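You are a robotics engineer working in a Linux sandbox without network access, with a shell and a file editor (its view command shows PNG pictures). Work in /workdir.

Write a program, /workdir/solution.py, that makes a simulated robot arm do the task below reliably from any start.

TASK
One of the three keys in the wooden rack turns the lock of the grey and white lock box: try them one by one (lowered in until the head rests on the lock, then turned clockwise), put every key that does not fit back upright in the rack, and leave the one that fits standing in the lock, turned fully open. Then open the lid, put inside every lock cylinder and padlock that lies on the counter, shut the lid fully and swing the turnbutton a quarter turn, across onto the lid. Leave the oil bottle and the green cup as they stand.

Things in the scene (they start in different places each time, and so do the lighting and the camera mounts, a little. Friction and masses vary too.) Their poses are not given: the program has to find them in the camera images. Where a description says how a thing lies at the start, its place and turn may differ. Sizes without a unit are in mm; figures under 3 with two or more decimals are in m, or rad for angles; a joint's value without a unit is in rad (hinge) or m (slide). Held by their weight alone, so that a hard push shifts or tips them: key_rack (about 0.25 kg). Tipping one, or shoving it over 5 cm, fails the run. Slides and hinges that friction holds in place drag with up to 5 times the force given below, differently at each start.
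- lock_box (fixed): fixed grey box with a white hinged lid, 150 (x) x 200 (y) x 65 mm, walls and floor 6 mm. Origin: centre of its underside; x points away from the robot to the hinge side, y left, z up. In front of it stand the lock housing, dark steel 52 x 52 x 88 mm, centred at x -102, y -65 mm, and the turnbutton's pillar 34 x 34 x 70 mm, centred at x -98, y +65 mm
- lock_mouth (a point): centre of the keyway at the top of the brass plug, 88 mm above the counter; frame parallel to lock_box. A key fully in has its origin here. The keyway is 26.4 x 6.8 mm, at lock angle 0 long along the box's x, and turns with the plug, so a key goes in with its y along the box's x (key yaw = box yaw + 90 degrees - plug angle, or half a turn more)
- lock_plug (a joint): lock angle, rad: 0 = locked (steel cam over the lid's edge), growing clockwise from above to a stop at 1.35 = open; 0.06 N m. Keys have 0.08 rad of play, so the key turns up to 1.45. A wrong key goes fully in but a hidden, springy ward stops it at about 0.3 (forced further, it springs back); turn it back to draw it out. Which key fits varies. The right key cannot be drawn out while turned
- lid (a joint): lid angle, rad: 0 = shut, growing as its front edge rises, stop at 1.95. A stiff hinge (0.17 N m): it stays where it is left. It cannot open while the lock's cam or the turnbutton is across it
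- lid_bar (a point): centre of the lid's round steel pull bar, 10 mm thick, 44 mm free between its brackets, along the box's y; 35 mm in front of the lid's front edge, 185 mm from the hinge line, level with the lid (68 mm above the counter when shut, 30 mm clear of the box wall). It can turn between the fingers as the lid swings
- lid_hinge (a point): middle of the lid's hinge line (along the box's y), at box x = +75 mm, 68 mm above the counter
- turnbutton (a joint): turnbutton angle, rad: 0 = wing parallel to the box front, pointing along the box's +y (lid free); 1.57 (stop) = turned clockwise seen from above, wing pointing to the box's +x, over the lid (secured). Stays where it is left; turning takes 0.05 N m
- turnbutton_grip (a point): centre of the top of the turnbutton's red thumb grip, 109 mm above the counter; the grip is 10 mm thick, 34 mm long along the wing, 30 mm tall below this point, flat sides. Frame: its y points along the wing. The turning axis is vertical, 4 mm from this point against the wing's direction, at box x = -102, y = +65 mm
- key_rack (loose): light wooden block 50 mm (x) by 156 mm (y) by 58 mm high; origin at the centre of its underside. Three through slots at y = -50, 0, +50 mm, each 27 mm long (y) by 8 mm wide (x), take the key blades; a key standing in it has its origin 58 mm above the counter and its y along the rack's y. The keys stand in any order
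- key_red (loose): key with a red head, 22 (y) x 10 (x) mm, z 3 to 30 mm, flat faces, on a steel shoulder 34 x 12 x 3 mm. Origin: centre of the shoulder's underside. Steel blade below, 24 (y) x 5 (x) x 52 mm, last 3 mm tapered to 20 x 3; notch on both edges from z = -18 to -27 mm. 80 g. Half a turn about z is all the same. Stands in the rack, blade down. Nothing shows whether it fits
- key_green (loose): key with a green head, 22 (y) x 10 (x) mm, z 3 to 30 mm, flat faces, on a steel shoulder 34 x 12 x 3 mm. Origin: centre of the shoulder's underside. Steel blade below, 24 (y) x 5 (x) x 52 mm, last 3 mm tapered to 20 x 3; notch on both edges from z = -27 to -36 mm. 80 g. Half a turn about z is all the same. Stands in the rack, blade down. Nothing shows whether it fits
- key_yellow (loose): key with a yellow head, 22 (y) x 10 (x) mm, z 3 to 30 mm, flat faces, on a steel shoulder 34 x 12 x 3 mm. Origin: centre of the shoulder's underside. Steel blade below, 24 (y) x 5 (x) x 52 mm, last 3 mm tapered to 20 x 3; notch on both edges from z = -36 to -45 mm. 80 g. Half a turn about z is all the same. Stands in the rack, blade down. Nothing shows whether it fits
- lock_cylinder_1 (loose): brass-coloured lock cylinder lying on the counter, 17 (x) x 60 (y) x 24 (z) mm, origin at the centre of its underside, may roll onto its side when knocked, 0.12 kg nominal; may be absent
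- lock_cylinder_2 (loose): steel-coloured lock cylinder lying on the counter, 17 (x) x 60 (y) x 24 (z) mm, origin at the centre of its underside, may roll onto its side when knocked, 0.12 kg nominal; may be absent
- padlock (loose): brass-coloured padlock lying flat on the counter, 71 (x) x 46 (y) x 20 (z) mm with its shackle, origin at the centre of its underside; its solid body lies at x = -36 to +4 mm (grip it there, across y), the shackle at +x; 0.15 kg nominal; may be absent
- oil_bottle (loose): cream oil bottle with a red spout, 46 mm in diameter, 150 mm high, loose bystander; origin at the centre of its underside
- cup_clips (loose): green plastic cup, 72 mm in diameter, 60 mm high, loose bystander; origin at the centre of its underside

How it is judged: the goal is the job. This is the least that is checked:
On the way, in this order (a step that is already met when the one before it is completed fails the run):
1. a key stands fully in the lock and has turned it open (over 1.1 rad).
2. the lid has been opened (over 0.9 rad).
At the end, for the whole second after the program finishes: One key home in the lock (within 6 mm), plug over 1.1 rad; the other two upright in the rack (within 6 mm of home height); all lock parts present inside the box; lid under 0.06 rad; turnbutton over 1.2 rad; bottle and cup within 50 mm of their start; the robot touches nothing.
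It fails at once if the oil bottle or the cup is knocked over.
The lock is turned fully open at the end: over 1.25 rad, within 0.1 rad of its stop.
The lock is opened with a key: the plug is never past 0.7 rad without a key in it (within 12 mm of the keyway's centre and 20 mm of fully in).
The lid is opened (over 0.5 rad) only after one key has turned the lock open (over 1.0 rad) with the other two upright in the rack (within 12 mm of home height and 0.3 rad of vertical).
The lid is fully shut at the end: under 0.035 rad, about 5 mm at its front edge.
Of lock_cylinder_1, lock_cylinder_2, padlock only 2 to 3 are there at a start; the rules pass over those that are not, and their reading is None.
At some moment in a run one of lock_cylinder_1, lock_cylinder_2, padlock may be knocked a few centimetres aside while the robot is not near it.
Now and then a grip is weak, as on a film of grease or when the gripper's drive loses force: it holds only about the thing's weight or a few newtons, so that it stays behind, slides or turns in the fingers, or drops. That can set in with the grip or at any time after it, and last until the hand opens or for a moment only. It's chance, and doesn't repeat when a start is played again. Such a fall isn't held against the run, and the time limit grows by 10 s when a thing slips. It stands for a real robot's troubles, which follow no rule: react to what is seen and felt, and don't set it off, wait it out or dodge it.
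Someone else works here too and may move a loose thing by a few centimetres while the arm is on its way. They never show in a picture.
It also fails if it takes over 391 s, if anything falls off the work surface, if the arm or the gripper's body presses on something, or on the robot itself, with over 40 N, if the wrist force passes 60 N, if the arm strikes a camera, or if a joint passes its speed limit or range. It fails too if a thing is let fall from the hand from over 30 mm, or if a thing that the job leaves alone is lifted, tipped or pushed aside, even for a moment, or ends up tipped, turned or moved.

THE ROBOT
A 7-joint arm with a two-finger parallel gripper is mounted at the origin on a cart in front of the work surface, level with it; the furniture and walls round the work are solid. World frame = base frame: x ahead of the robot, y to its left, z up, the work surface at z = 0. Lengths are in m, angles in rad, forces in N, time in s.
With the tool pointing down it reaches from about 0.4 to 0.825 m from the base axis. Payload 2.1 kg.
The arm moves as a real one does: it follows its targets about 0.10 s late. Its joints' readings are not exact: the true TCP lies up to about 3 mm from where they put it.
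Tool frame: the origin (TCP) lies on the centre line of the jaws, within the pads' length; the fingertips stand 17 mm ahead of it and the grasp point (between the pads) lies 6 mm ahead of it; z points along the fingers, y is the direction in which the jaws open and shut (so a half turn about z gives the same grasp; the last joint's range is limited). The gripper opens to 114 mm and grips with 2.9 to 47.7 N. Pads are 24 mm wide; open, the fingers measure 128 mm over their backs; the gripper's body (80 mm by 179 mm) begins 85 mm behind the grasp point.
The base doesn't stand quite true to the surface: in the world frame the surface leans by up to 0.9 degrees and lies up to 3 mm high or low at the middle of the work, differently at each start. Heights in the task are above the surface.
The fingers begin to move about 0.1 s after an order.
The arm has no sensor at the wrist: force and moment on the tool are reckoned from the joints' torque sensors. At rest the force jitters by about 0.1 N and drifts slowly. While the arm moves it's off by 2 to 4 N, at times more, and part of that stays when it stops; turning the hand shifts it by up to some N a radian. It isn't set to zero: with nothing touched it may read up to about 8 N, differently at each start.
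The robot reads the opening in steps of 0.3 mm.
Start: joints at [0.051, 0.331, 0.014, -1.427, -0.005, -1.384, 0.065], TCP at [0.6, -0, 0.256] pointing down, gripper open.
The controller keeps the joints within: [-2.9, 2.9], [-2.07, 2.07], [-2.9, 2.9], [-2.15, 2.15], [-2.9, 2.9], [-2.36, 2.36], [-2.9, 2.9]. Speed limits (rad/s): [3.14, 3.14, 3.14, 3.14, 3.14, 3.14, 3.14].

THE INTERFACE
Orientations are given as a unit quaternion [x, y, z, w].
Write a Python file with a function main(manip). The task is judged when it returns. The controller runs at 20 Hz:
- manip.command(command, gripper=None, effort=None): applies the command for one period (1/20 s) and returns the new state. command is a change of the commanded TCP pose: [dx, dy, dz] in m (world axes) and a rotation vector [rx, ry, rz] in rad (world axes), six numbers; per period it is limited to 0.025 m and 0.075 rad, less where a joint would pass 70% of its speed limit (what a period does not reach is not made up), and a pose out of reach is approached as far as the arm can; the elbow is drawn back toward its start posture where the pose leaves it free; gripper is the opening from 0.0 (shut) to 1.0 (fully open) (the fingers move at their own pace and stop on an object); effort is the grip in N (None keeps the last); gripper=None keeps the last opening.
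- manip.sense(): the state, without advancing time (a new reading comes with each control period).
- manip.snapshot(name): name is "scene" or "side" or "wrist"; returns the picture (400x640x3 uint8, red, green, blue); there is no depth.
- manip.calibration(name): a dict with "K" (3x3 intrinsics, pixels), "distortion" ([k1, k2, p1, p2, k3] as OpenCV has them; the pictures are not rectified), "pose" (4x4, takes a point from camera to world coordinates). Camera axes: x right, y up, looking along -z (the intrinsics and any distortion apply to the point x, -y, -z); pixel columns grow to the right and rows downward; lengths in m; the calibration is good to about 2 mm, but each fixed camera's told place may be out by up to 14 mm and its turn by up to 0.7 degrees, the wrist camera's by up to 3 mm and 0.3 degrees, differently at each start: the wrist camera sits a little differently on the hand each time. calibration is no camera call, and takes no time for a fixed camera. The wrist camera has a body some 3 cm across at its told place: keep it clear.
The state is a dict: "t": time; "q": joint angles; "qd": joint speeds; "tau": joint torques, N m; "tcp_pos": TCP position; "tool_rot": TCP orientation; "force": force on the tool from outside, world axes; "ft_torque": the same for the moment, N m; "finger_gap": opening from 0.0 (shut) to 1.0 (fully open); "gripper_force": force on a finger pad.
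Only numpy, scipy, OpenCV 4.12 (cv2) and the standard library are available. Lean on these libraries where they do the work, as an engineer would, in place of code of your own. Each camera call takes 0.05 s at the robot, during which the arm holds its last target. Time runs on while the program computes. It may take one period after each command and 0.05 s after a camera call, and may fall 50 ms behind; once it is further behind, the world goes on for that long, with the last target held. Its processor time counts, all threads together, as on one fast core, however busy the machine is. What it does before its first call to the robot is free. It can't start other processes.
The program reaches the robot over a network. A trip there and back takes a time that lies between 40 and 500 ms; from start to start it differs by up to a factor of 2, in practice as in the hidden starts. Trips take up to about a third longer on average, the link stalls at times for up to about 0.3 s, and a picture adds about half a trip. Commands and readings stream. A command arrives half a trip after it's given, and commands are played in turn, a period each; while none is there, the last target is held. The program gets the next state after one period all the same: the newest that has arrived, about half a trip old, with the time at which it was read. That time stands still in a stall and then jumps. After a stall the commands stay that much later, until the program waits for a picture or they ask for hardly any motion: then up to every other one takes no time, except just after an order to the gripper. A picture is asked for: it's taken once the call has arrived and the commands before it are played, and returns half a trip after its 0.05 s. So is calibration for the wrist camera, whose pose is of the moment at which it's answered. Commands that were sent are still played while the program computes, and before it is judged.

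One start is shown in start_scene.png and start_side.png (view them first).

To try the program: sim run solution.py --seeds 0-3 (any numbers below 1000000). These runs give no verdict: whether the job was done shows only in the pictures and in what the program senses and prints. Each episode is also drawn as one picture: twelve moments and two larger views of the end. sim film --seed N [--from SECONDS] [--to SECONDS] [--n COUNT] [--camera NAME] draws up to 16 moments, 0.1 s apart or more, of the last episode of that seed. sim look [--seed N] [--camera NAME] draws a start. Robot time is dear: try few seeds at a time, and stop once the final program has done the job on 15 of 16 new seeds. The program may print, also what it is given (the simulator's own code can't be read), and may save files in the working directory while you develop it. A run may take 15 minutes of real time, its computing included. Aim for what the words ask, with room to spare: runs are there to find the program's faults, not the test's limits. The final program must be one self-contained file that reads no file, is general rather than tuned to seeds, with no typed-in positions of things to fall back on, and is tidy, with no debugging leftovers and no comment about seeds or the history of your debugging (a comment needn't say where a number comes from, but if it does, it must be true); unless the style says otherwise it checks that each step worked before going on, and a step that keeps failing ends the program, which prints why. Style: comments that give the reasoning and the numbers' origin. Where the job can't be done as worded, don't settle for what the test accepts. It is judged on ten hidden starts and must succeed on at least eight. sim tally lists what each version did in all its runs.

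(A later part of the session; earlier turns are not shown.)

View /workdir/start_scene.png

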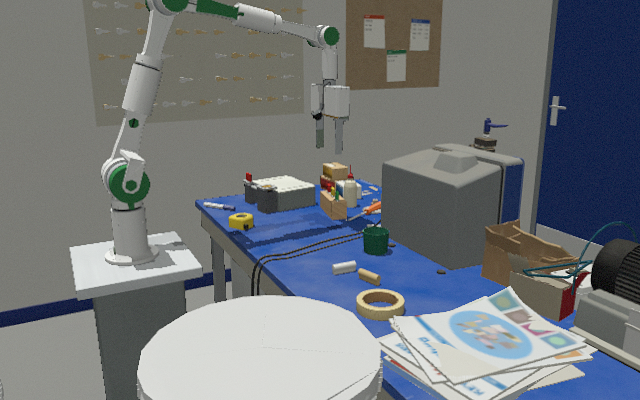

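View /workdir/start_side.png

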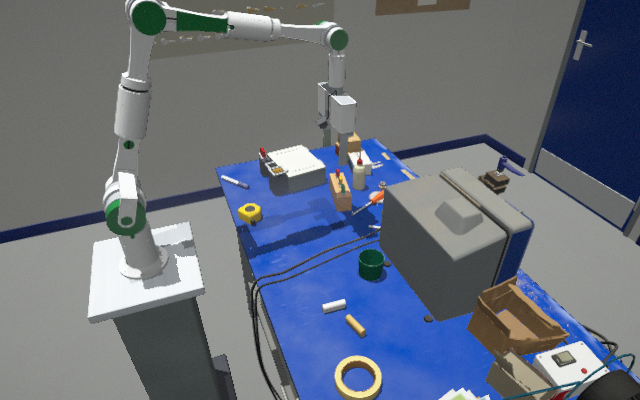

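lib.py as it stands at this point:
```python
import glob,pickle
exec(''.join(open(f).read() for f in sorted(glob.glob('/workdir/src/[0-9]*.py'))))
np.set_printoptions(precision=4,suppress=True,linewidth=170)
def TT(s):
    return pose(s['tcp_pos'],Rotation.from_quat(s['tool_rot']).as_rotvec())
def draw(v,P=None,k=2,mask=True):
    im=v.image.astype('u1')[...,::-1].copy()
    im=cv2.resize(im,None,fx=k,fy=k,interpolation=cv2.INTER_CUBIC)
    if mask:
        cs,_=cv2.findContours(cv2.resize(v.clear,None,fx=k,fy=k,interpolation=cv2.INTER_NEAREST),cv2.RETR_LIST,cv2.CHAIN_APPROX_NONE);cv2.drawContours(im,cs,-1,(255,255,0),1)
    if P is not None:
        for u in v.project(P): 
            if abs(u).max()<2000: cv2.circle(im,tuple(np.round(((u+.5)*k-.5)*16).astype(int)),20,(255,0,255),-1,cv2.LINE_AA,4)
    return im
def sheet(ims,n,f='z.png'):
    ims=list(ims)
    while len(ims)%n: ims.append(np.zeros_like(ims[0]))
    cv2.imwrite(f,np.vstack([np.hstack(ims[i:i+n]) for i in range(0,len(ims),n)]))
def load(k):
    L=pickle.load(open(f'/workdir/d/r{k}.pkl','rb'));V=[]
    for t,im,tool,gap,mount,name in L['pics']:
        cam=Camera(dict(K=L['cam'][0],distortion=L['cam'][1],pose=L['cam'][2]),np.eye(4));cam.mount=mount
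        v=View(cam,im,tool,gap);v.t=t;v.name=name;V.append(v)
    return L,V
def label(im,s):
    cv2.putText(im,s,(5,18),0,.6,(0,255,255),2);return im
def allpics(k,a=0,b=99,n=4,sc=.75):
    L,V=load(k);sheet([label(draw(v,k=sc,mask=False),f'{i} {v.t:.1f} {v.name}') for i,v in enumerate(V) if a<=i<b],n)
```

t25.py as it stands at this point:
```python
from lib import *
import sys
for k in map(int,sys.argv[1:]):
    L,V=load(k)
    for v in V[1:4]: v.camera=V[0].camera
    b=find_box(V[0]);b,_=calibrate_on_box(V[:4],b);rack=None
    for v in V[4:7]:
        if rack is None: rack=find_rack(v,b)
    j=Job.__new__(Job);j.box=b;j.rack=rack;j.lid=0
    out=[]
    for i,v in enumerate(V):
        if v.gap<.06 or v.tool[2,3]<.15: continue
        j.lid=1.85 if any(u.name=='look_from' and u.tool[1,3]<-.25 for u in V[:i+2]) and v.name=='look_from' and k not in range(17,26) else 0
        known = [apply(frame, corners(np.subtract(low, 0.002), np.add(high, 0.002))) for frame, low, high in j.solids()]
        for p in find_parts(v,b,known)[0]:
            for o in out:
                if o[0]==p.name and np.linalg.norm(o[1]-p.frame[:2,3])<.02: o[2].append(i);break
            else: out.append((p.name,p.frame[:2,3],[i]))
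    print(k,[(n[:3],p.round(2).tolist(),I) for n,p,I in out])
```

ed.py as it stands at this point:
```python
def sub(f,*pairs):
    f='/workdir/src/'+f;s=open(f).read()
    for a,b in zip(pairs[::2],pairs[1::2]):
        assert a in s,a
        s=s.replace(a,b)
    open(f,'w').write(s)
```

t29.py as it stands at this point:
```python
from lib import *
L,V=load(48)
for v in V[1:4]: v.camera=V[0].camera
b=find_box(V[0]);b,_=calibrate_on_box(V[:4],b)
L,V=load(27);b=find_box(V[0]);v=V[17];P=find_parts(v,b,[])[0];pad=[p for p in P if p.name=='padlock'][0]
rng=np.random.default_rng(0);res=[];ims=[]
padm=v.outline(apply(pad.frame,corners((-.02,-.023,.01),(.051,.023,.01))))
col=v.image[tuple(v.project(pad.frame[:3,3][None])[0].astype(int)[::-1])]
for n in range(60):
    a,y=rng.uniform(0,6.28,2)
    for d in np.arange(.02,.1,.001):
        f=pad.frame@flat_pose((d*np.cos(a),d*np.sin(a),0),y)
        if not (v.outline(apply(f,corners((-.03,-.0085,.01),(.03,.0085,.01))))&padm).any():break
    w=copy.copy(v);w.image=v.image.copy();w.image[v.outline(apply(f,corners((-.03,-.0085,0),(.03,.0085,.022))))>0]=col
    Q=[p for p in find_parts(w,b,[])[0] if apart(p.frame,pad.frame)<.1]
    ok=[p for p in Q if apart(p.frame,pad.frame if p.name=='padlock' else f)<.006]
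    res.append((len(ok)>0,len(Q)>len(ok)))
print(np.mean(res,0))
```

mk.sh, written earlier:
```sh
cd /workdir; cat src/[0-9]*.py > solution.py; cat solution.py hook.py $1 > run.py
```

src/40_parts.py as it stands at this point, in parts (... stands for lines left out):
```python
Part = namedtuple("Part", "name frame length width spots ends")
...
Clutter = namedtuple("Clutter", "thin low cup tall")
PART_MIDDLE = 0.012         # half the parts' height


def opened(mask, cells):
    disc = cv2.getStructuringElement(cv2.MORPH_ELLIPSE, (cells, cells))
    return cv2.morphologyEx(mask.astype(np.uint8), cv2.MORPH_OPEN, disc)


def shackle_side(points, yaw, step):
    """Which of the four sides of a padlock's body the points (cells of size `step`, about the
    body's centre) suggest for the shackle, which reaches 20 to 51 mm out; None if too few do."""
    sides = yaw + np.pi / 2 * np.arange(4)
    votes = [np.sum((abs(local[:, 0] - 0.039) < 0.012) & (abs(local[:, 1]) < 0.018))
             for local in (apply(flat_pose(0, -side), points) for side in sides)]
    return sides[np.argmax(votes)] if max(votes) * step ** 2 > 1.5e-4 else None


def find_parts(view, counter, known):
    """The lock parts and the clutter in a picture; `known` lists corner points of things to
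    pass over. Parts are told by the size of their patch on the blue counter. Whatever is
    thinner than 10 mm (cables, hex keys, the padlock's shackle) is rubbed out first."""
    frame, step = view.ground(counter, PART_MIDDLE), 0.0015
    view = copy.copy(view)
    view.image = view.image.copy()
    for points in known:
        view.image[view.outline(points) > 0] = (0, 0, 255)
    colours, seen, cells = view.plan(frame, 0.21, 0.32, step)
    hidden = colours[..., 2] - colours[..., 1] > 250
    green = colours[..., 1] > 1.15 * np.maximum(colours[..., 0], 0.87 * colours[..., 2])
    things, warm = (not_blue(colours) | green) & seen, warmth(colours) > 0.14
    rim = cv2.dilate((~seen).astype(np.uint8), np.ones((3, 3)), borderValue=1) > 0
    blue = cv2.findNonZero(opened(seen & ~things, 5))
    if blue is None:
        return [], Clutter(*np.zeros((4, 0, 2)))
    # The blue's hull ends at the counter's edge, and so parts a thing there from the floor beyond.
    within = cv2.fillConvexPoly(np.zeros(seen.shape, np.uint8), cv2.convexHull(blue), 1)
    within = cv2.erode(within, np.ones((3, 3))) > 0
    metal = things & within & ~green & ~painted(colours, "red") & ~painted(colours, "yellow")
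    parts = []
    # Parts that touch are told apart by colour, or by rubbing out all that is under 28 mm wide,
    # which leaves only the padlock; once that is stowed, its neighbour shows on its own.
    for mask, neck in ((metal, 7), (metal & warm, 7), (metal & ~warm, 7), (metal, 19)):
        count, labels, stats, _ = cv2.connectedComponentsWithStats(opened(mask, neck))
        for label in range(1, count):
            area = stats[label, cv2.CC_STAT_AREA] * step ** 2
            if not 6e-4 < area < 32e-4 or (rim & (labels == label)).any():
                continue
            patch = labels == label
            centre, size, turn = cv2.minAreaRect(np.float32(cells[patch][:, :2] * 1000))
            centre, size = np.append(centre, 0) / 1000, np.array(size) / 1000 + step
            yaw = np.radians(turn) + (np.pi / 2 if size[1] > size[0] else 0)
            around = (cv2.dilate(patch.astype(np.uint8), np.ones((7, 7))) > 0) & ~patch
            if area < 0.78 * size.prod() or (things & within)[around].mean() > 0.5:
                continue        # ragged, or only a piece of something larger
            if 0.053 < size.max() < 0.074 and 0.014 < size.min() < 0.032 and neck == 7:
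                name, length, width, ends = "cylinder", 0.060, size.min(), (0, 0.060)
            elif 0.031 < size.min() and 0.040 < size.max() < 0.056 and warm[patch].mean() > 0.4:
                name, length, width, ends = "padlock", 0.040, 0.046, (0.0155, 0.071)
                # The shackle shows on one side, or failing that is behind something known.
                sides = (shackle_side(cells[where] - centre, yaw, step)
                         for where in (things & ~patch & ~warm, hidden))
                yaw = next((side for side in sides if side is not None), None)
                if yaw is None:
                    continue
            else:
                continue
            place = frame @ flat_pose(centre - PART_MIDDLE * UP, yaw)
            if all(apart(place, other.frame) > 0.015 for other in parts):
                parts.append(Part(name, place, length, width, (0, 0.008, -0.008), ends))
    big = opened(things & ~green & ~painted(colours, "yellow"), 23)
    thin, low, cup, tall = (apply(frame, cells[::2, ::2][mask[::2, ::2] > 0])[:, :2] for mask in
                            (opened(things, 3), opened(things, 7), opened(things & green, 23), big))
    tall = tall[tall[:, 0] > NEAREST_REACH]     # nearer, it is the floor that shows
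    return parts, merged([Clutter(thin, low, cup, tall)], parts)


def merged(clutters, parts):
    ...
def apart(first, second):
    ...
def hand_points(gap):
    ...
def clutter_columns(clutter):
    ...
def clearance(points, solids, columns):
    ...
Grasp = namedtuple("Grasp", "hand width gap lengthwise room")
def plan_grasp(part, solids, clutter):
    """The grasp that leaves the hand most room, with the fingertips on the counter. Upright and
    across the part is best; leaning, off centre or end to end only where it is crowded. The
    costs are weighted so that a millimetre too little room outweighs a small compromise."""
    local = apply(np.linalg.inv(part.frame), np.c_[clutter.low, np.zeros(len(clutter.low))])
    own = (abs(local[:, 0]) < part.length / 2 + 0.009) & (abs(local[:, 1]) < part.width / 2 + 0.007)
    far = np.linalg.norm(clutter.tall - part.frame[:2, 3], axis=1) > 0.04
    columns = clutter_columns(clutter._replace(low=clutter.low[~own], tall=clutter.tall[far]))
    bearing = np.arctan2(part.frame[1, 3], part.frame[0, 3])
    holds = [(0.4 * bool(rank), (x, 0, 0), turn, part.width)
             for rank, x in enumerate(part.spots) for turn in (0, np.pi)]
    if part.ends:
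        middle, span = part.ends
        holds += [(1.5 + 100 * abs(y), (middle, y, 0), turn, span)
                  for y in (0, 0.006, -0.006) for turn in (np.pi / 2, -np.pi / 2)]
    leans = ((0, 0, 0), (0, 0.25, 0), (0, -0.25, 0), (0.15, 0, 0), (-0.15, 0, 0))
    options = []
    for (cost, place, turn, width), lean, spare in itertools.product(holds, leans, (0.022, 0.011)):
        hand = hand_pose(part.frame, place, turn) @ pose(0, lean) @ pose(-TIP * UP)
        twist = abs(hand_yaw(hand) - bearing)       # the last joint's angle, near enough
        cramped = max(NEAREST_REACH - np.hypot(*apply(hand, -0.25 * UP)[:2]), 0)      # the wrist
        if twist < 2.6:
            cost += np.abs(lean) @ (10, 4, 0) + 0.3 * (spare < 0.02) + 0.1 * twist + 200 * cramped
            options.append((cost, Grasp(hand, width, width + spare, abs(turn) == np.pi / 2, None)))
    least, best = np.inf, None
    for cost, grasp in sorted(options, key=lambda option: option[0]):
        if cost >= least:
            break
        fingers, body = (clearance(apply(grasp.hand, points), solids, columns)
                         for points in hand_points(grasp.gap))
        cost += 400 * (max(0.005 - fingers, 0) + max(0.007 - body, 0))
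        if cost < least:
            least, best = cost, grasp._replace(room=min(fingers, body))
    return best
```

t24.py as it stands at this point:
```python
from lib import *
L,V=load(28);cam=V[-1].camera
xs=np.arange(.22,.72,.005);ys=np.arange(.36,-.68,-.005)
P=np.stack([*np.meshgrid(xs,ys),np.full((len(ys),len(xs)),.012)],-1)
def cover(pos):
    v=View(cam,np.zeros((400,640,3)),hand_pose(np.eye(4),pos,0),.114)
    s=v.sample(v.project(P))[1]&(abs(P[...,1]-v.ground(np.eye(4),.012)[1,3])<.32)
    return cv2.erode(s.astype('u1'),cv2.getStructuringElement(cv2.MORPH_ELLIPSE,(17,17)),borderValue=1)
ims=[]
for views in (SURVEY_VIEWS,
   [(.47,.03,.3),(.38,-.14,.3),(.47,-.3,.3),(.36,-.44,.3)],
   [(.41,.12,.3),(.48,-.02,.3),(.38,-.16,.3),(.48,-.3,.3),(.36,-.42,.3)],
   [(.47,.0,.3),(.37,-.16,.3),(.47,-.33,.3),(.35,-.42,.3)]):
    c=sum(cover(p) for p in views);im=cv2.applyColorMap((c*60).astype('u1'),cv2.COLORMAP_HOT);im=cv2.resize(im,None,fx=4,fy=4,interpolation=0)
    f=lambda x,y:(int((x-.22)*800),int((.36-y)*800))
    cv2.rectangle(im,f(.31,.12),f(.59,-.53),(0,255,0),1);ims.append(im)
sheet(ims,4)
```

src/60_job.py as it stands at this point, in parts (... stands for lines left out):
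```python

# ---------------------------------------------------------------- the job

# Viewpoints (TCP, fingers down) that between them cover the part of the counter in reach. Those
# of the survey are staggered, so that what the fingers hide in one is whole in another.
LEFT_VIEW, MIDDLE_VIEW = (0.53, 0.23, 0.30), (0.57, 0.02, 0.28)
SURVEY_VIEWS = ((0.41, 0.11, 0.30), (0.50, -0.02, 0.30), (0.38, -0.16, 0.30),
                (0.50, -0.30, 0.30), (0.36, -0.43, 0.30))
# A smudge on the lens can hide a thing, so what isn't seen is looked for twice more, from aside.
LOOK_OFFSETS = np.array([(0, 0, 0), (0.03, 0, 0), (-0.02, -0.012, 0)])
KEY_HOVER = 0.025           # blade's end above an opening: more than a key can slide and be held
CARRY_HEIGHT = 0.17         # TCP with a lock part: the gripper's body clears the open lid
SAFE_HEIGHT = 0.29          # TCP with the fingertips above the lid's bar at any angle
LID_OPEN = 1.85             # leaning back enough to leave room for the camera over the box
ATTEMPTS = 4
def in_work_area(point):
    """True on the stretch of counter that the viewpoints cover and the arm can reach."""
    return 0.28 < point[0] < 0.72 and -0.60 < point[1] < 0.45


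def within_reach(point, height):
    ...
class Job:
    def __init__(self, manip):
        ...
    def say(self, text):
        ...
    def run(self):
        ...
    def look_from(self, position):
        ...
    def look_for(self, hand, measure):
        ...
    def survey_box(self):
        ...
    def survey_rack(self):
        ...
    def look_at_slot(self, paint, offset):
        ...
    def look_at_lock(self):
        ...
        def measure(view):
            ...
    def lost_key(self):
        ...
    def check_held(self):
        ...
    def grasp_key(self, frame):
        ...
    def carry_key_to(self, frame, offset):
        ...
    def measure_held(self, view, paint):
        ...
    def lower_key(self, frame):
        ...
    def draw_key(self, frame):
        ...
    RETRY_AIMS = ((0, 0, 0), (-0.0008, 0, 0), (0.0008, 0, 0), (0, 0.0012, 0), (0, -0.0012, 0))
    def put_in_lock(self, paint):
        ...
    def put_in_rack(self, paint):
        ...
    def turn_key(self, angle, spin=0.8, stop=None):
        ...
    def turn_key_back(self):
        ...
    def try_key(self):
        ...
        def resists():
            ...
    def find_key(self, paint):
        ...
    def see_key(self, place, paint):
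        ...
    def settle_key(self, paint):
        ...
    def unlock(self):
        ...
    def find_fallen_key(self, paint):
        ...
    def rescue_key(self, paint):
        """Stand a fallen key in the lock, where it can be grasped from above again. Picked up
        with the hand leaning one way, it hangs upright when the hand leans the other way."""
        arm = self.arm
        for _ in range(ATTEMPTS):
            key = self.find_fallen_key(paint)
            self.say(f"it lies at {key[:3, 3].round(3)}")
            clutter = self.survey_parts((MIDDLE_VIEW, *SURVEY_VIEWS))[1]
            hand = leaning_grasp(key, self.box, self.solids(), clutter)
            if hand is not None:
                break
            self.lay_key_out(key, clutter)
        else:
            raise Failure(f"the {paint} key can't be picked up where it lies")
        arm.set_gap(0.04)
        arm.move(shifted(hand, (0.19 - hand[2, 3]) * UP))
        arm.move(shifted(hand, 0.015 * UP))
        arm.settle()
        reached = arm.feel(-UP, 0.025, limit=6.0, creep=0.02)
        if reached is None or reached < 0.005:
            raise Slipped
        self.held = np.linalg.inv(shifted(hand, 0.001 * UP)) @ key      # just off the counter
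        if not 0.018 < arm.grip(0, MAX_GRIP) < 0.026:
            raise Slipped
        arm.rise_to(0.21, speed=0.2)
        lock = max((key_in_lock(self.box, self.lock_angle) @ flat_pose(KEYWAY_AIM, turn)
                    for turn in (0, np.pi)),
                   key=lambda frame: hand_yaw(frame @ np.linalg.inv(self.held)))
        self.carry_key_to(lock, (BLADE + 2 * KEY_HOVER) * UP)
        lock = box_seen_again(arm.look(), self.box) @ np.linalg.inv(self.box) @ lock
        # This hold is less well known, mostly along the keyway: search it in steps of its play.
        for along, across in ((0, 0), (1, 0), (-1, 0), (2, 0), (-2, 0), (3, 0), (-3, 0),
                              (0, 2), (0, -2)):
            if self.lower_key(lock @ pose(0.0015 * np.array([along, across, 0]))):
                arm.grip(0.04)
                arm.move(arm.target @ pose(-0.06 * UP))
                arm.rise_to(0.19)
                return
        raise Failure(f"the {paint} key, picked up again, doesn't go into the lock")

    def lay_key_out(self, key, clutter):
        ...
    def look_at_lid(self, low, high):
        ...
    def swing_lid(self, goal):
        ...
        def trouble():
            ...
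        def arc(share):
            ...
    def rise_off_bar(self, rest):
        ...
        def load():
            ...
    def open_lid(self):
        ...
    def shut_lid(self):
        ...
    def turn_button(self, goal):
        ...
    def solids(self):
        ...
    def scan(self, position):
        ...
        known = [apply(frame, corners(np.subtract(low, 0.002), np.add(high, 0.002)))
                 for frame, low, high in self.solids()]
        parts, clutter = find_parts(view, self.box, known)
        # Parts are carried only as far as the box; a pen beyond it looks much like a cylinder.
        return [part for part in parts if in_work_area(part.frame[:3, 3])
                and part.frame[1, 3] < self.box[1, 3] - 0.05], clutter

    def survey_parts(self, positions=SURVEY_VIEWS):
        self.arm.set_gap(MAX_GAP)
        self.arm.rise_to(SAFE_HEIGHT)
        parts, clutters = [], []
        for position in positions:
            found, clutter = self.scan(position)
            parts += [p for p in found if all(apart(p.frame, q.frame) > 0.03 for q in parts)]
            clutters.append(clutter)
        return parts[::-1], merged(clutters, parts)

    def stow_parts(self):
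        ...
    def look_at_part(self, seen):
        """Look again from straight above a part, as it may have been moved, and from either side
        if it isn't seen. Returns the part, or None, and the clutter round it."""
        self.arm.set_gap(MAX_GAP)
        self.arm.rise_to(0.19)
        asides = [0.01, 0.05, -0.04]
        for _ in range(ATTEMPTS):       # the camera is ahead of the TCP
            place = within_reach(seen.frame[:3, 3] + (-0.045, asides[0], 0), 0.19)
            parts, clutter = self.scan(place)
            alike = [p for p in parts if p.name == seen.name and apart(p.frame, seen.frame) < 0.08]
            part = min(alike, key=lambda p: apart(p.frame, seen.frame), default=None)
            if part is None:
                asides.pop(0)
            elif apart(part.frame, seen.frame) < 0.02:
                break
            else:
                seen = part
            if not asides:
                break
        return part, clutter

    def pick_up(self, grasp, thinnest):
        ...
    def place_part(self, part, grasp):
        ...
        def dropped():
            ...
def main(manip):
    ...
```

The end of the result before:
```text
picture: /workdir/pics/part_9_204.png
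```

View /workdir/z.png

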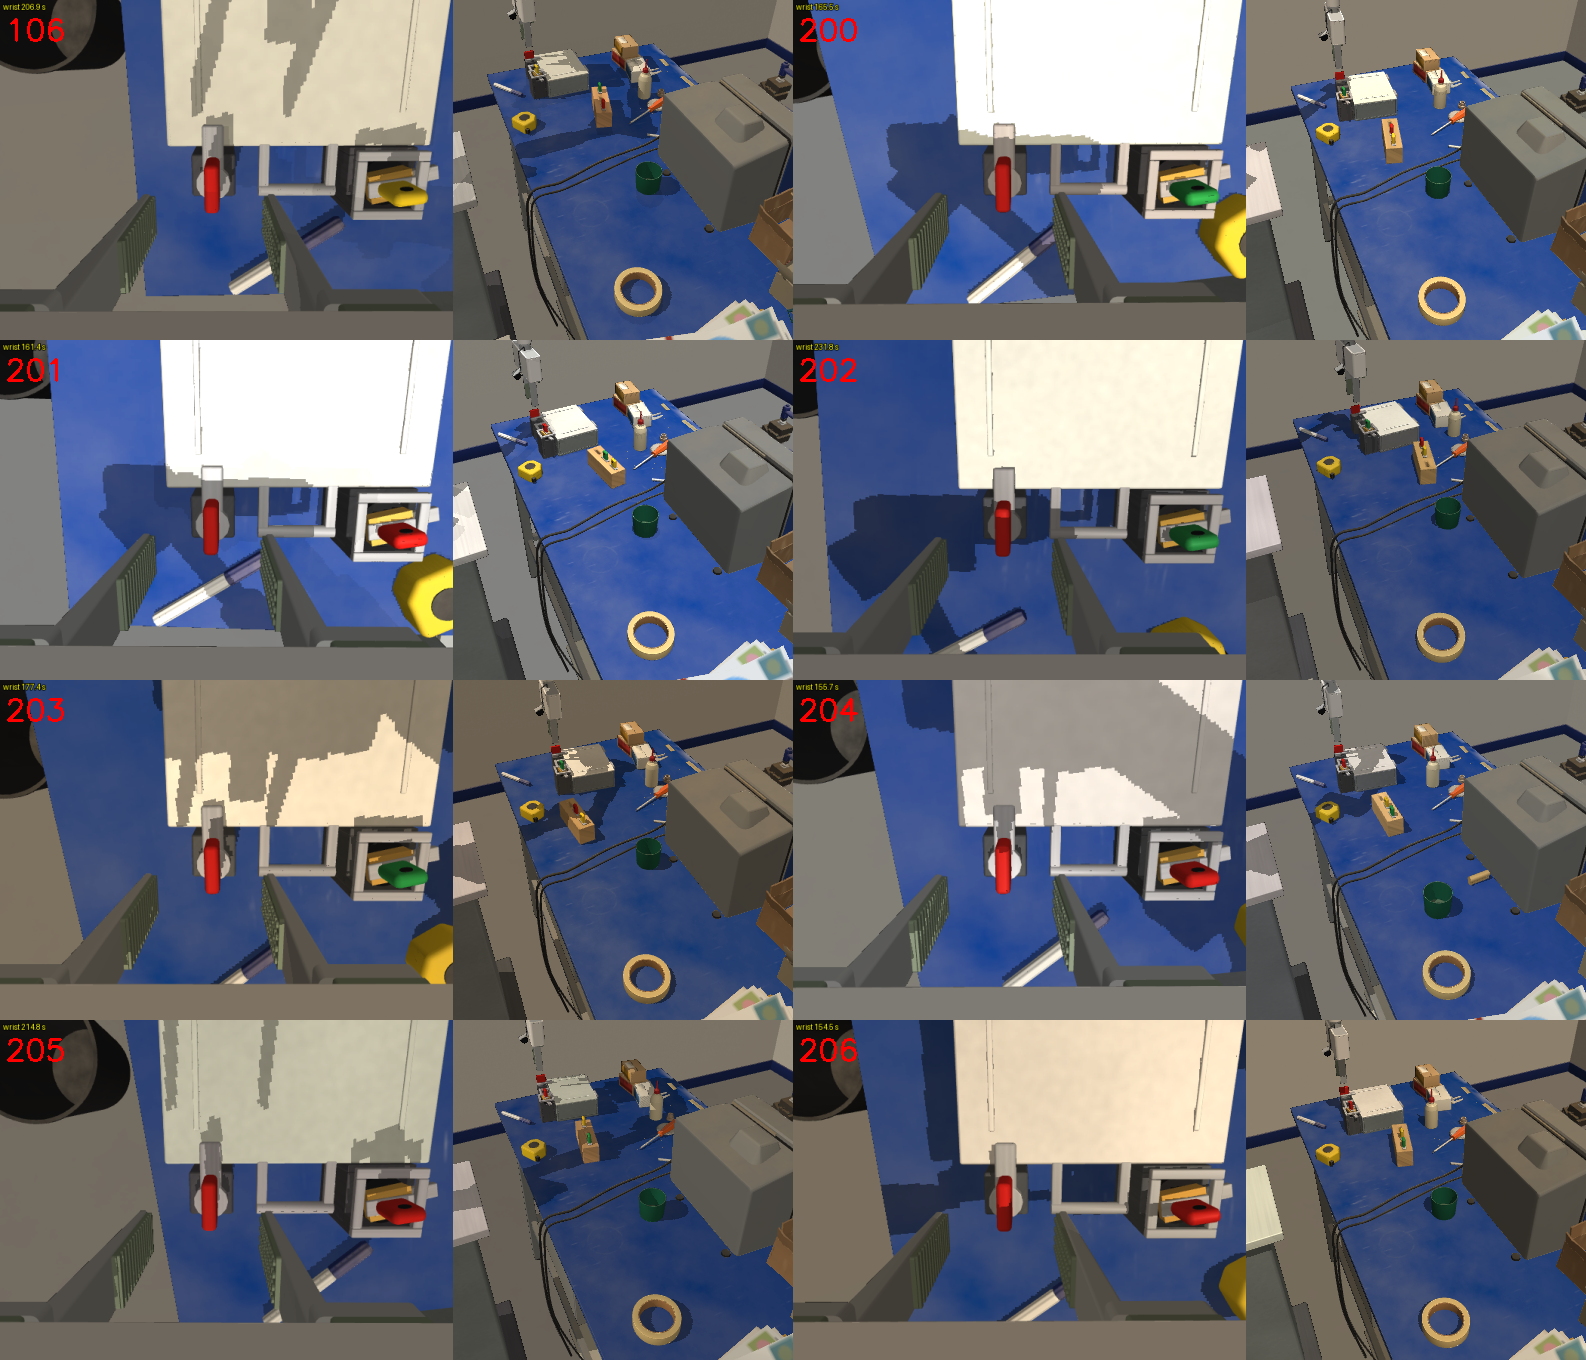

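```bash
cd /workdir && cat > exp6.py <<'EOF'
def _run(self):
    self.survey_box();self.survey_rack();self.arm.rise_to(SAFE_HEIGHT);self.arm.set_gap(MAX_GAP)
    while self.arm.state['t']<27: self.arm.send()
    for p in ((0.50,-0.30,0.30),(0.56,-0.30,0.30),(0.58,-0.30,0.32),(0.56,-0.12,0.30),(0.56,-0.45,0.30)):
        parts,c=self.scan(p);print(p,[(q.name,q.frame[:2,3]) for q in parts],len(c.tall))
Job.run=_run
EOF
sh mk.sh exp6.py; sim run run.py --seeds 204; python3 -c "
from lib import *
import glob
k=len(glob.glob('d/r*.pkl'))-1;print(k);allpics(k,5,11,n=3,sc=1)"
```

View /workdir/z.png

```text
seed 204: ran (42.82 s, 0.42 s of it while the program computed)
  peaks (forces smoothed over 0.04 s; joint_speed as a share of its limit): {'wrist_N': 2.03, 'joint_speed': 0.43}; upsets: ['lock_cylinder_1 knocked at 25.5 s']
  printed:
    [ 14.1 s] box at [0.556 0.291 0.002], yaw -0.10
    [ 18.2 s] rack at [ 0.511 -0.004  0.001], yaw -0.05
    (0.5, -0.3, 0.3) [] 0
    (0.56, -0.3, 0.3) [] 3315
    (0.58, -0.3, 0.32) [] 4644
    (0.56, -0.12, 0.3) [('cylinder', array([ 0.6364, -0.3532]))] 1678
    (0.56, -0.45, 0.3) [('cylinder', array([ 0.6344, -0.3504]))] 4973
    log 59
seed 204 drawn, picture: /workdir/pics/film_80_204.png
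1 run
59
```

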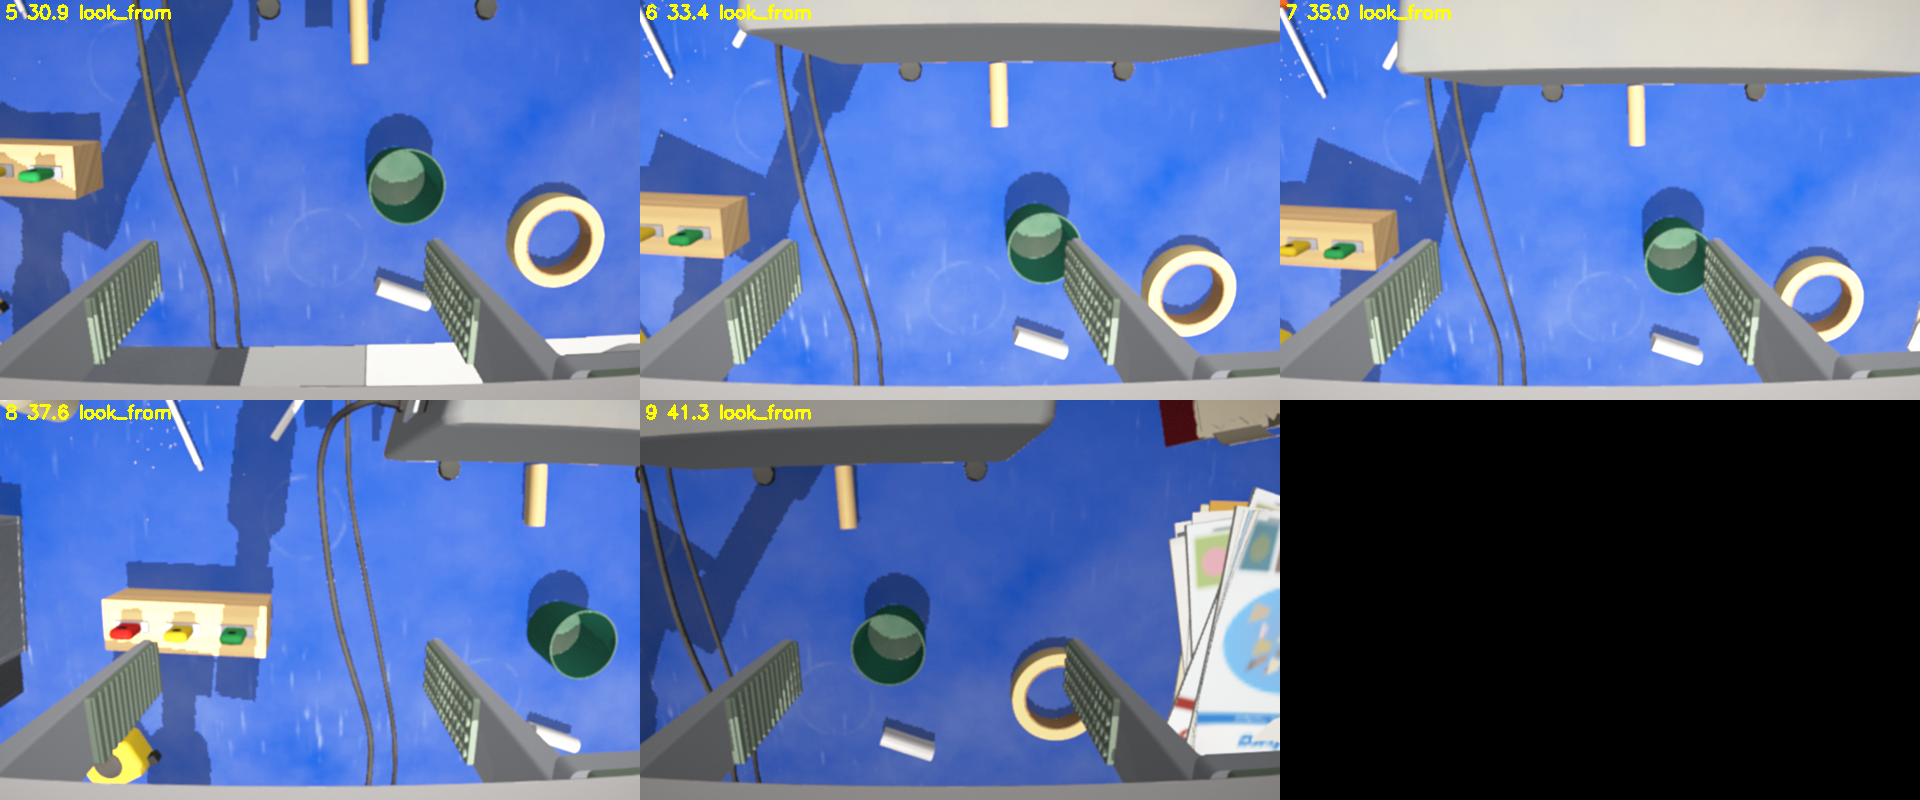

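```bash
cd /workdir && cat > t33.py <<'EOF'
from lib import *
L,V=load(59)
for v in V[1:4]: v.camera=V[0].camera
b=find_box(V[0]);b,_=calibrate_on_box(V[:4],b)
src=open('src/40_parts.py').read().replace("            if area < 0.78","            if centre[0]+frame[0,3]>.6: print(neck,centre[:2]+frame[:2,3],size,area/size.prod(),(things & within)[around].mean())\n            if area < 0.78")
exec(src)
for v in V[6:10]: print('--');find_parts(v,b,[])
print(V[6].camera.mount[:3,3])
# height of the machine's front top edge from two views
def ray(v,u):
    c=v.camera;p=cv2.undistortPoints(np.float64([[u]]),c.matrix,c.distortion)[0,0];e=v.eye();return e[:3,3],e[:3,:3]@[p[0],-p[1],-1]
for rows in ((24,68),):
    (o1,d1),(o2,d2)=ray(V[6],(330,rows[0])),ray(V[7],(330,rows[1]))
    t=np.linalg.solve(np.c_[d1[[0,2]],-d2[[0,2]]],(o2-o1)[[0,2]]);print(o1+t[0]*d1)
o,d=ray(V[6],(330,62));print(o+d*(0.012-o[2])/d[2])
EOF
python3 t33.py; python3 - <<'EOF'
s=open('/workdir/t24.py').read();a=s.index('for views in');b=s.index('    c=sum')
s=s[:a]+'''for views in ([(.41,.11,.3),(.55,0,.3),(.39,-.12,.3),(.55,-.2,.3),(.40,-.28,.3),(.55,-.40,.3),(.38,-.44,.3)],
 [(.41,.11,.3),(.55,-.02,.3),(.40,-.10,.3),(.55,-.26,.3),(.38,-.30,.3),(.42,-.45,.3)],
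 [(.42,.09,.3),(.55,-.03,.3),(.39,-.11,.3),(.38,-.29,.3),(.55,-.33,.3),(.40,-.45,.3)],
 [(.42,.09,.3),(.55,-.04,.32),(.39,-.11,.32),(.38,-.29,.32),(.55,-.34,.32),(.40,-.45,.32)]):
'''+s[b:].replace('f(.59,-.53)','f(.645,-.53)').replace('c*60','c*42')
open('/workdir/t24.py','w').write(s)
EOF
python3 t24.py
```

View /workdir/z.png

```text
--
--
--
7 [ 0.6364 -0.3533] [0.024 0.063] 0.9136904761904762 0.11979166666666667
7 [0.7204 0.1289] [0.0495 0.018 ] 0.7727272727272726 0.09782608695652174
7 [ 0.6364 -0.3488] [0.015 0.06 ] 0.8574999999999999 0.5684523809523809
7 [0.7204 0.1289] [0.0495 0.018 ] 0.7727272727272726 0.09782608695652174
--
7 [ 0.6993 -0.7272] [0.0583 0.0222] 0.7017312709657119 0.23466666666666666
7 [ 0.6345 -0.3505] [0.018 0.063] 0.851190476190476 0.2983425414364641
7 [ 0.6998 -0.7281] [0.0568 0.0208] 0.7472327434491083 0.2396694214876033
[ 0.0681  0.0117 -0.1613]
[ 0.6671 -0.3181  0.224 ]
[ 0.6664 -0.324   0.012 ]
```

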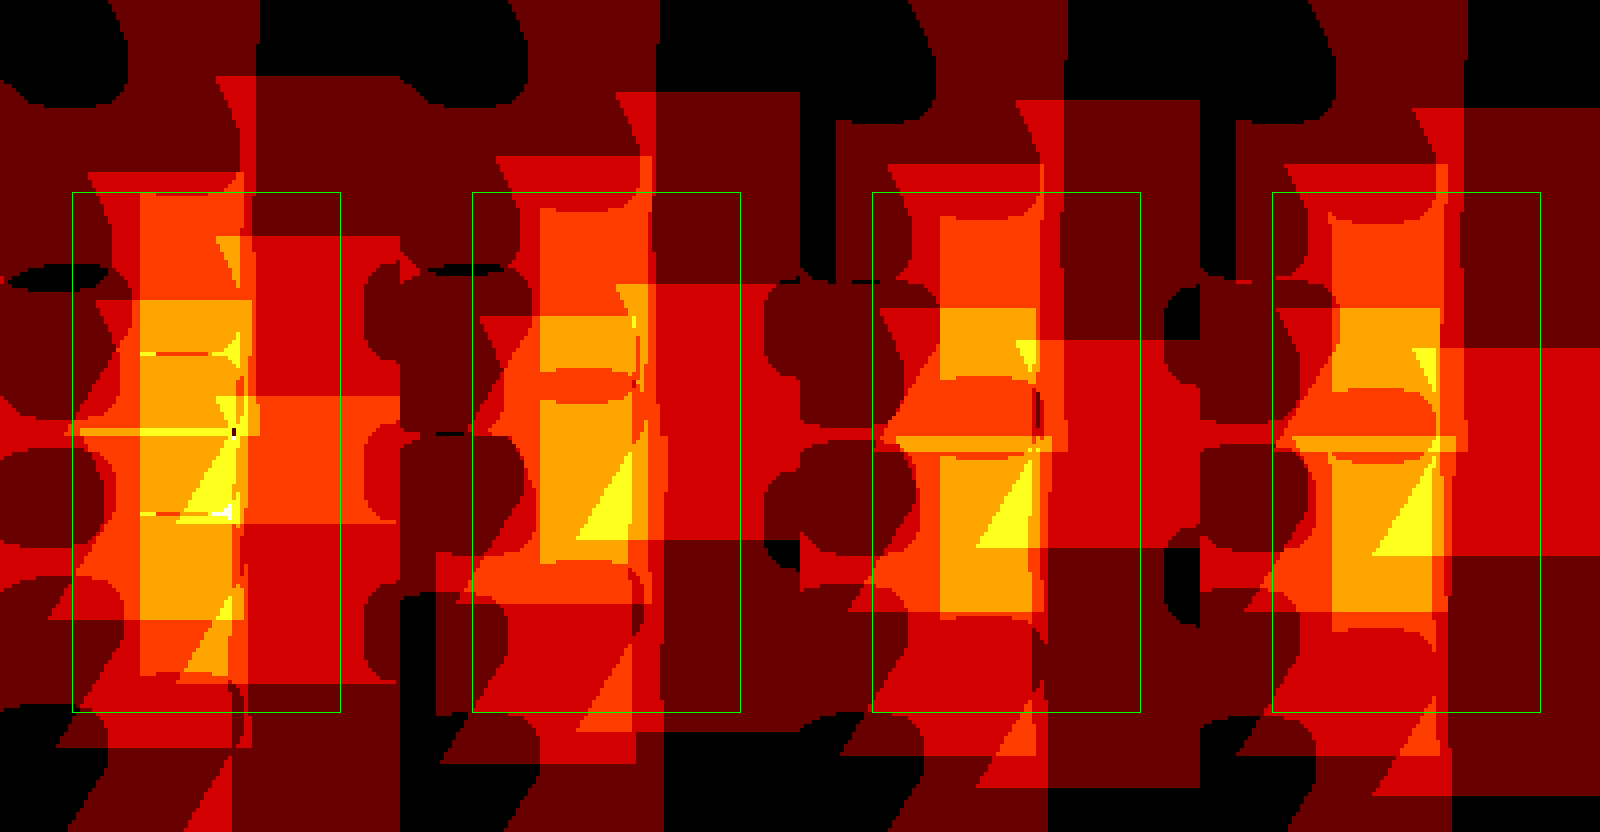

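```bash
cd /workdir && cat > t34.py <<'EOF'
from lib import *
for k in (59,26,27,28,38,40,41,42,43,45,47,48,50,51,52,55,56,58):
    L,V=load(k)
    for v in V[1:4]: v.camera=V[0].camera
    b=find_box(V[0]);o=[]
    for v in V:
        if v.name=='look_from':
            for p in find_parts(v,b,[])[0]:
                if p.frame[1,3]<.2 and p.frame[0,3]<.68:
                    m=v.outline(apply(p.frame,corners((-.015,-.005,.02),(.015,.005,.02))))>0;o.append((p.name[0],round(float(np.median(warmth(v.image[m]))),2)))
    print(k,' '.join('%s%.2f'%x for x in sorted(set(o))))
EOF
python3 t34.py
```

```text
59 c0.15 c0.25
26 c0.00 c0.01 p0.20 p0.26
27 c0.11 c0.22 c0.24 c0.25 p0.20 p0.22
28 c0.00 c0.16 c0.20 p0.19 p0.20 p0.23 p0.25
38 c0.03 c0.04 c0.20 c0.21 c0.23 c0.27 p0.21 p0.24 p0.26
40 c0.00 c0.01 c0.02 c0.15 c0.20 c0.21 c0.22 p0.15 p0.17 p0.18 p0.20 p0.23
41 c0.22 c0.23 c0.24 c0.25 c0.26 p0.19 p0.21 p0.25
42 c0.26 c0.28 p0.23 p0.26 p0.28
43 c0.22 c0.24 c0.25 c0.26 c0.29 p0.21 p0.24 p0.26 p0.27
45 c0.01 c0.21 c0.26 p0.17 p0.21 p0.25
47 c0.15 c0.17 c0.21 p0.14 p0.15 p0.19
48 c0.01 c0.02 c0.03 c0.04 c0.21 c0.24 c0.26 c0.27 p0.24 p0.26 p0.27 p0.28
50 c0.02 c0.04
51 c0.01 c0.20 c0.21 c0.24 c0.27 p0.23 p0.24 p0.28
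52 c0.00 c0.01 c0.08 c0.19 c0.21 p0.19 p0.22 p0.23
55 c0.01 c0.02 c0.20 c0.22 c0.23 c0.24 p0.16 p0.19 p0.20 p0.25
56 c0.02 c0.03 c0.04 c0.28 c0.29 p0.22 p0.23 p0.25 p0.26
58 c0.00 c0.01 c0.02 c0.03 c0.22 c0.23 c0.24 p0.20 p0.22 p0.24
```

```bash
cd /workdir && python3 t25.py $(seq 9 59) > a.txt; cat > e1.py <<'EOF'
from ed import sub
sub('40_parts.py','''    things, warm = (not_blue(colours) | green) & seen, warmth(colours) > 0.14
''','''    things = (not_blue(colours) | green) & seen
    warm = warmth(colours) > 0.08       # steel measured up to 0.04, brass mostly 0.15 to 0.3
''',
'''    metal = things & within & ~green & ~painted(colours, "red") & ~painted(colours, "yellow")
''','''    metal = things & within & ~green & ~painted(colours, "red") & ~painted(colours, "yellow")
    metal &= ~broad(things | ~seen, 0.05 / step)        # a wall that a part may lie against
''',
'''def shackle_side(''','''def broad(mask, radius):
    """What is left of the mask by an opening with a large disc, found faster by distances."""
    def depth(mask):
        return cv2.distanceTransform(mask.astype(np.uint8), cv2.DIST_L2, cv2.DIST_MASK_PRECISE)

    return depth(depth(mask) <= radius) <= radius + 1


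def shackle_side(''',
'''    leans = ((0, 0, 0), (0, 0.25, 0), (0, -0.25, 0), (0.15, 0, 0), (-0.15, 0, 0))
''','''    leans = ([(0, pitch, 0) for pitch in (0, 0.25, -0.25, 0.45, -0.45)]
             + [(roll, 0, 0) for roll in (0.15, -0.15)])
''')
sub('60_job.py','''SURVEY_VIEWS = ((0.41, 0.11, 0.30), (0.50, -0.02, 0.30), (0.38, -0.16, 0.30),
                (0.50, -0.30, 0.30), (0.36, -0.43, 0.30))
''','''SURVEY_VIEWS = ((0.55, -0.04, 0.32), (0.42, 0.08, 0.32), (0.39, -0.11, 0.32),
                (0.38, -0.29, 0.32), (0.40, -0.45, 0.32), (0.55, -0.34, 0.32))
''',
'''        asides = [0.01, 0.05, -0.04]
        for _ in range(ATTEMPTS):       # the camera is ahead of the TCP
            place = within_reach(seen.frame[:3, 3] + (-0.045, asides[0], 0), 0.19)
            parts, clutter = self.scan(place)
''','''        # The camera is 68 mm ahead of the TCP.
        asides = [(-0.05, 0.01, 0), (-0.07, 0.05, 0), (-0.07, -0.04, 0)]
        for _ in range(ATTEMPTS):
            parts, clutter = self.scan(within_reach(seen.frame[:3, 3] + asides[0], 0.19))
''','0.28 < point[0] < 0.72','0.28 < point[0] < 0.69',
'(MIDDLE_VIEW, *SURVEY_VIEWS))[1]','SURVEY_VIEWS)[1]',
'''self.survey_parts(SURVEY_VIEWS)[1]''','self.survey_parts()[1]','def survey_parts(self, positions=SURVEY_VIEWS):','def survey_parts(self):','for position in positions:\n            found','for position in SURVEY_VIEWS:\n            found')
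EOF
python3 e1.py;  python3 t25.py $(seq 9 59) > b.txt; diff a.txt b.txt; python3 t29.py
cat > t35.py <<'EOF'
from lib import *
L,V=load(59)
for v in V[1:4]: v.camera=V[0].camera
b=find_box(V[0]);b,_=calibrate_on_box(V[:4],b)
j=Job.__new__(Job);j.box=b;j.rack=find_rack(V[4],b);j.lid=1.85
P,C=find_parts(V[6],b,[]);p=max(P,key=lambda p:p.frame[0,3])
for yaw,dx in ((0,0),(.5,-.003),(1.0,.008),(1.57,.02),(1.57,-.02),(1.57,-.05),(0,-.04)):
    q=p._replace(frame=shifted(p.frame,(dx,0,0))@flat_pose(0,yaw));c=C._replace(low=C.low[(np.linalg.norm(C.low-p.frame[:2,3],axis=1)>.034)|(C.low[:,0]>.666)])
    g=plan_grasp(q,j.solids(),c);body=apply(g.hand,hand_points(g.gap)[1])
    print(yaw,dx,'room %.3f'%g.room,g.lengthwise,g.hand[:3,2].round(2),'yaw %.2f'%hand_yaw(g.hand),'front %.3f'%body[body[:,2]<.23,0].max())
EOF
python3 t35.py
```

```text
4c4
< 12 [('pad', [0.42, -0.28], [16, 17, 19, 20]), ('cyl', [0.43, -0.06], [16, 17, 19]), ('cyl', [0.52, -0.35], [17, 18])]
---
> 12 [('pad', [0.42, -0.28], [16, 17, 18, 19, 20]), ('cyl', [0.43, -0.06], [16, 17, 19]), ('cyl', [0.52, -0.35], [17, 18]), ('cyl', [0.34, 0.34], [25])]
12,14c12,14
< 20 [('cyl', [0.47, 0.0], [0, 4, 6, 8, 9, 10, 11, 12, 13, 14, 15, 16, 17, 18, 19, 20, 21, 23, 24]), ('cyl', [0.34, 0.34], [21]), ('pad', [0.48, -0.47], [22])]
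< 21 [('cyl', [0.49, -0.03], [0, 4, 9, 12, 13, 14, 15, 16, 17, 18, 19, 20, 21, 22]), ('cyl', [0.51, -0.26], [14, 15, 16, 20, 21, 22]), ('pad', [0.46, -0.35], [16, 22])]
< 22 [('pad', [0.43, 0.04], [4]), ('pad', [0.48, 0.05], [7, 9, 10, 13, 15, 16, 19, 21, 22, 25, 27, 28, 31]), ('cyl', [0.38, -0.3], [13, 14, 19, 20, 25, 26, 31, 32])]
---
> 20 [('cyl', [0.47, 0.0], [0, 4, 6, 8, 9, 10, 11, 12, 13, 14, 15, 16, 17, 18, 19, 20, 21, 23, 24]), ('pad', [0.48, -0.47], [22])]
> 21 [('cyl', [0.49, -0.03], [0, 4, 8, 9, 12, 13, 14, 15, 16, 17, 18, 19, 20, 21, 22]), ('cyl', [0.51, -0.26], [14, 15, 16, 20, 21, 22]), ('pad', [0.46, -0.35], [16, 22])]
> 22 [('pad', [0.43, 0.04], [4]), ('pad', [0.48, 0.05], [7, 9, 10, 12, 13, 15, 16, 18, 19, 21, 22, 24, 25, 27, 28, 30, 31]), ('cyl', [0.38, -0.3], [13, 14, 19, 20, 25, 26, 31, 32])]
17c17
< 25 [('cyl', [0.49, -0.03], [0, 4, 9, 10, 11, 12, 13, 14, 15, 16, 17, 18, 19]), ('pad', [0.46, -0.35], [13, 19]), ('cyl', [0.52, -0.29], [13]), ('cyl', [0.51, -0.26], [18, 19])]
---
> 25 [('cyl', [0.49, -0.03], [0, 4, 8, 9, 10, 11, 12, 13, 14, 15, 16, 17, 18, 19]), ('pad', [0.46, -0.35], [13, 19]), ('cyl', [0.52, -0.29], [13]), ('cyl', [0.51, -0.26], [18, 19])]
19c19
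< 27 [('cyl', [0.49, -0.03], [0, 4, 16, 17, 19]), ('pad', [0.48, -0.32], [17, 18])]
---
> 27 [('cyl', [0.49, -0.03], [0, 4, 16, 17, 19]), ('cyl', [0.34, 0.34], [3]), ('pad', [0.48, -0.32], [17, 18])]
22c22
< 30 [('pad', [0.45, -0.03], [0, 4, 5]), ('pad', [0.39, 0.01], [10, 14]), ('cyl', [0.51, -0.36], [11]), ('cyl', [0.49, -0.37], [12, 13]), ('cyl', [0.51, 0.05], [15, 17])]
---
> 30 [('pad', [0.45, -0.03], [0, 4, 5]), ('cyl', [0.34, 0.34], [9]), ('pad', [0.39, 0.01], [10, 14]), ('cyl', [0.51, -0.36], [11]), ('cyl', [0.49, -0.37], [12, 13]), ('cyl', [0.51, 0.05], [14, 15, 17])]
25c25
< 33 [('cyl', [0.49, -0.03], [0, 4, 13, 14, 16]), ('cyl', [0.53, -0.24], [13, 14]), ('pad', [0.46, -0.35], [14, 15]), ('cyl', [0.51, -0.26], [15, 17, 18]), ('pad', [0.51, -0.09], [19, 20, 21])]
---
> 33 [('cyl', [0.49, -0.03], [0, 4, 13, 14, 16]), ('cyl', [0.53, -0.24], [13, 14]), ('pad', [0.46, -0.35], [14, 15]), ('cyl', [0.51, -0.26], [15, 16, 17, 18]), ('pad', [0.51, -0.09], [16, 17, 18, 19, 20, 21])]
33c33
< 41 [('cyl', [0.42, -0.43], [10, 12]), ('pad', [0.36, -0.35], [10, 11, 12, 13]), ('cyl', [0.4, -0.41], [13, 14, 15])]
---
> 41 [('cyl', [0.34, 0.34], [3]), ('cyl', [0.42, -0.43], [10, 12]), ('pad', [0.36, -0.35], [10, 11, 12, 13]), ('cyl', [0.4, -0.41], [13, 14, 15])]
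36c36
< 44 [('cyl', [0.49, -0.03], [0, 4, 20, 21, 25]), ('cyl', [0.51, -0.03], [19]), ('pad', [0.48, -0.32], [20, 21, 22, 23, 24])]
---
> 44 [('cyl', [0.49, -0.03], [0, 4, 20, 21, 25]), ('cyl', [0.34, 0.34], [3]), ('cyl', [0.51, -0.03], [19]), ('pad', [0.48, -0.32], [20, 21, 22, 23, 24])]
39,40c39,40
< 47 [('pad', [0.46, -0.31], [11, 13, 16]), ('cyl', [0.59, -0.43], [12]), ('cyl', [0.55, -0.44], [14, 15])]
< 48 [('cyl', [0.45, 0.0], [2, 4, 14, 15, 16, 21]), ('cyl', [0.42, -0.3], [15, 16, 17, 18, 19, 20]), ('pad', [0.47, -0.36], [16, 17, 18, 19])]
---
> 47 [('pad', [0.46, -0.31], [10, 11, 12, 13, 16]), ('cyl', [0.59, -0.43], [12]), ('cyl', [0.55, -0.44], [14, 15])]
> 48 [('cyl', [0.45, 0.0], [4, 14, 15, 16, 21]), ('cyl', [0.42, -0.3], [15, 16, 17, 18, 19, 20]), ('pad', [0.47, -0.36], [16, 17, 18, 19]), ('cyl', [0.33, 0.35], [24])]
45,46c45,46
< 53 [('cyl', [0.46, -0.03], [0, 4]), ('cyl', [0.52, -0.01], [12, 13, 14, 16, 17, 18, 19, 22, 23, 24, 25, 26, 27, 28, 31, 34, 35, 36, 37]), ('cyl', [0.37, -0.35], [19, 20, 21, 28, 29, 30, 31, 37, 38, 39]), ('pad', [0.45, -0.29], [19, 20, 21, 28, 29, 30, 31, 32, 37, 38, 39]), ('cyl', [0.4, 0.06], [27, 28]), ('cyl', [0.42, -0.04], [36])]
< 54 [('pad', [0.45, 0.07], [4, 12, 15, 17, 18, 19, 24]), ('cyl', [0.4, -0.36], [19, 20, 21]), ('cyl', [0.38, -0.36], [22, 23])]
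---
> 53 [('cyl', [0.46, -0.03], [0, 4]), ('cyl', [0.52, -0.01], [12, 13, 14, 16, 17, 18, 19, 22, 23, 24, 25, 26, 27, 28, 31, 32, 33, 34, 35, 36, 37]), ('cyl', [0.37, -0.35], [19, 20, 21, 28, 29, 30, 31, 32, 37, 38, 39]), ('pad', [0.45, -0.29], [19, 20, 21, 28, 29, 30, 31, 32, 37, 38, 39]), ('cyl', [0.4, 0.06], [28]), ('cyl', [0.42, -0.04], [36])]
> 54 [('pad', [0.45, 0.07], [4, 12, 15, 17, 18, 24]), ('cyl', [0.4, -0.36], [19, 20, 21]), ('cyl', [0.38, -0.36], [22, 23])]
50,51c50,51
< 58 [('cyl', [0.49, -0.03], [0, 4, 12, 13, 14, 15, 18, 20]), ('cyl', [0.53, -0.24], [13, 14, 15]), ('pad', [0.46, -0.35], [14, 15, 16, 17]), ('cyl', [0.51, -0.26], [17, 18, 19])]
< 59 [('cyl', [0.64, -0.35], [8, 9])]
---
> 58 [('cyl', [0.49, -0.03], [0, 4, 12, 13, 14, 15, 18, 19, 20]), ('cyl', [0.53, -0.24], [13, 14, 15]), ('pad', [0.46, -0.35], [14, 15, 16, 17]), ('cyl', [0.51, -0.26], [17, 18, 19])]
> 59 [('cyl', [0.63, -0.35], [6, 7, 8, 9])]
[0.9 0. ]
0 0 room 0.015 False [ 0.43  0.03 -0.9 ] yaw 0.04 front 0.645
0.5 -0.003 room -0.008 False [-0.    0.01 -1.  ] yaw 0.54 front 0.714
1.0 0.008 room -0.008 False [ 0.22  0.38 -0.9 ] yaw 1.04 front 0.713
1.57 0.02 room 0.001 True [ 0.43  0.03 -0.9 ] yaw 0.04 front 0.659
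1.57 -0.02 room 0.007 True [ 0.24  0.02 -0.97] yaw 0.04 front 0.655
1.57 -0.05 room 0.175 True [ 0.24  0.02 -0.97] yaw 0.04 front 0.631
0 -0.04 room 0.021 False [ 0.24  0.02 -0.97] yaw 0.04 front 0.641
```

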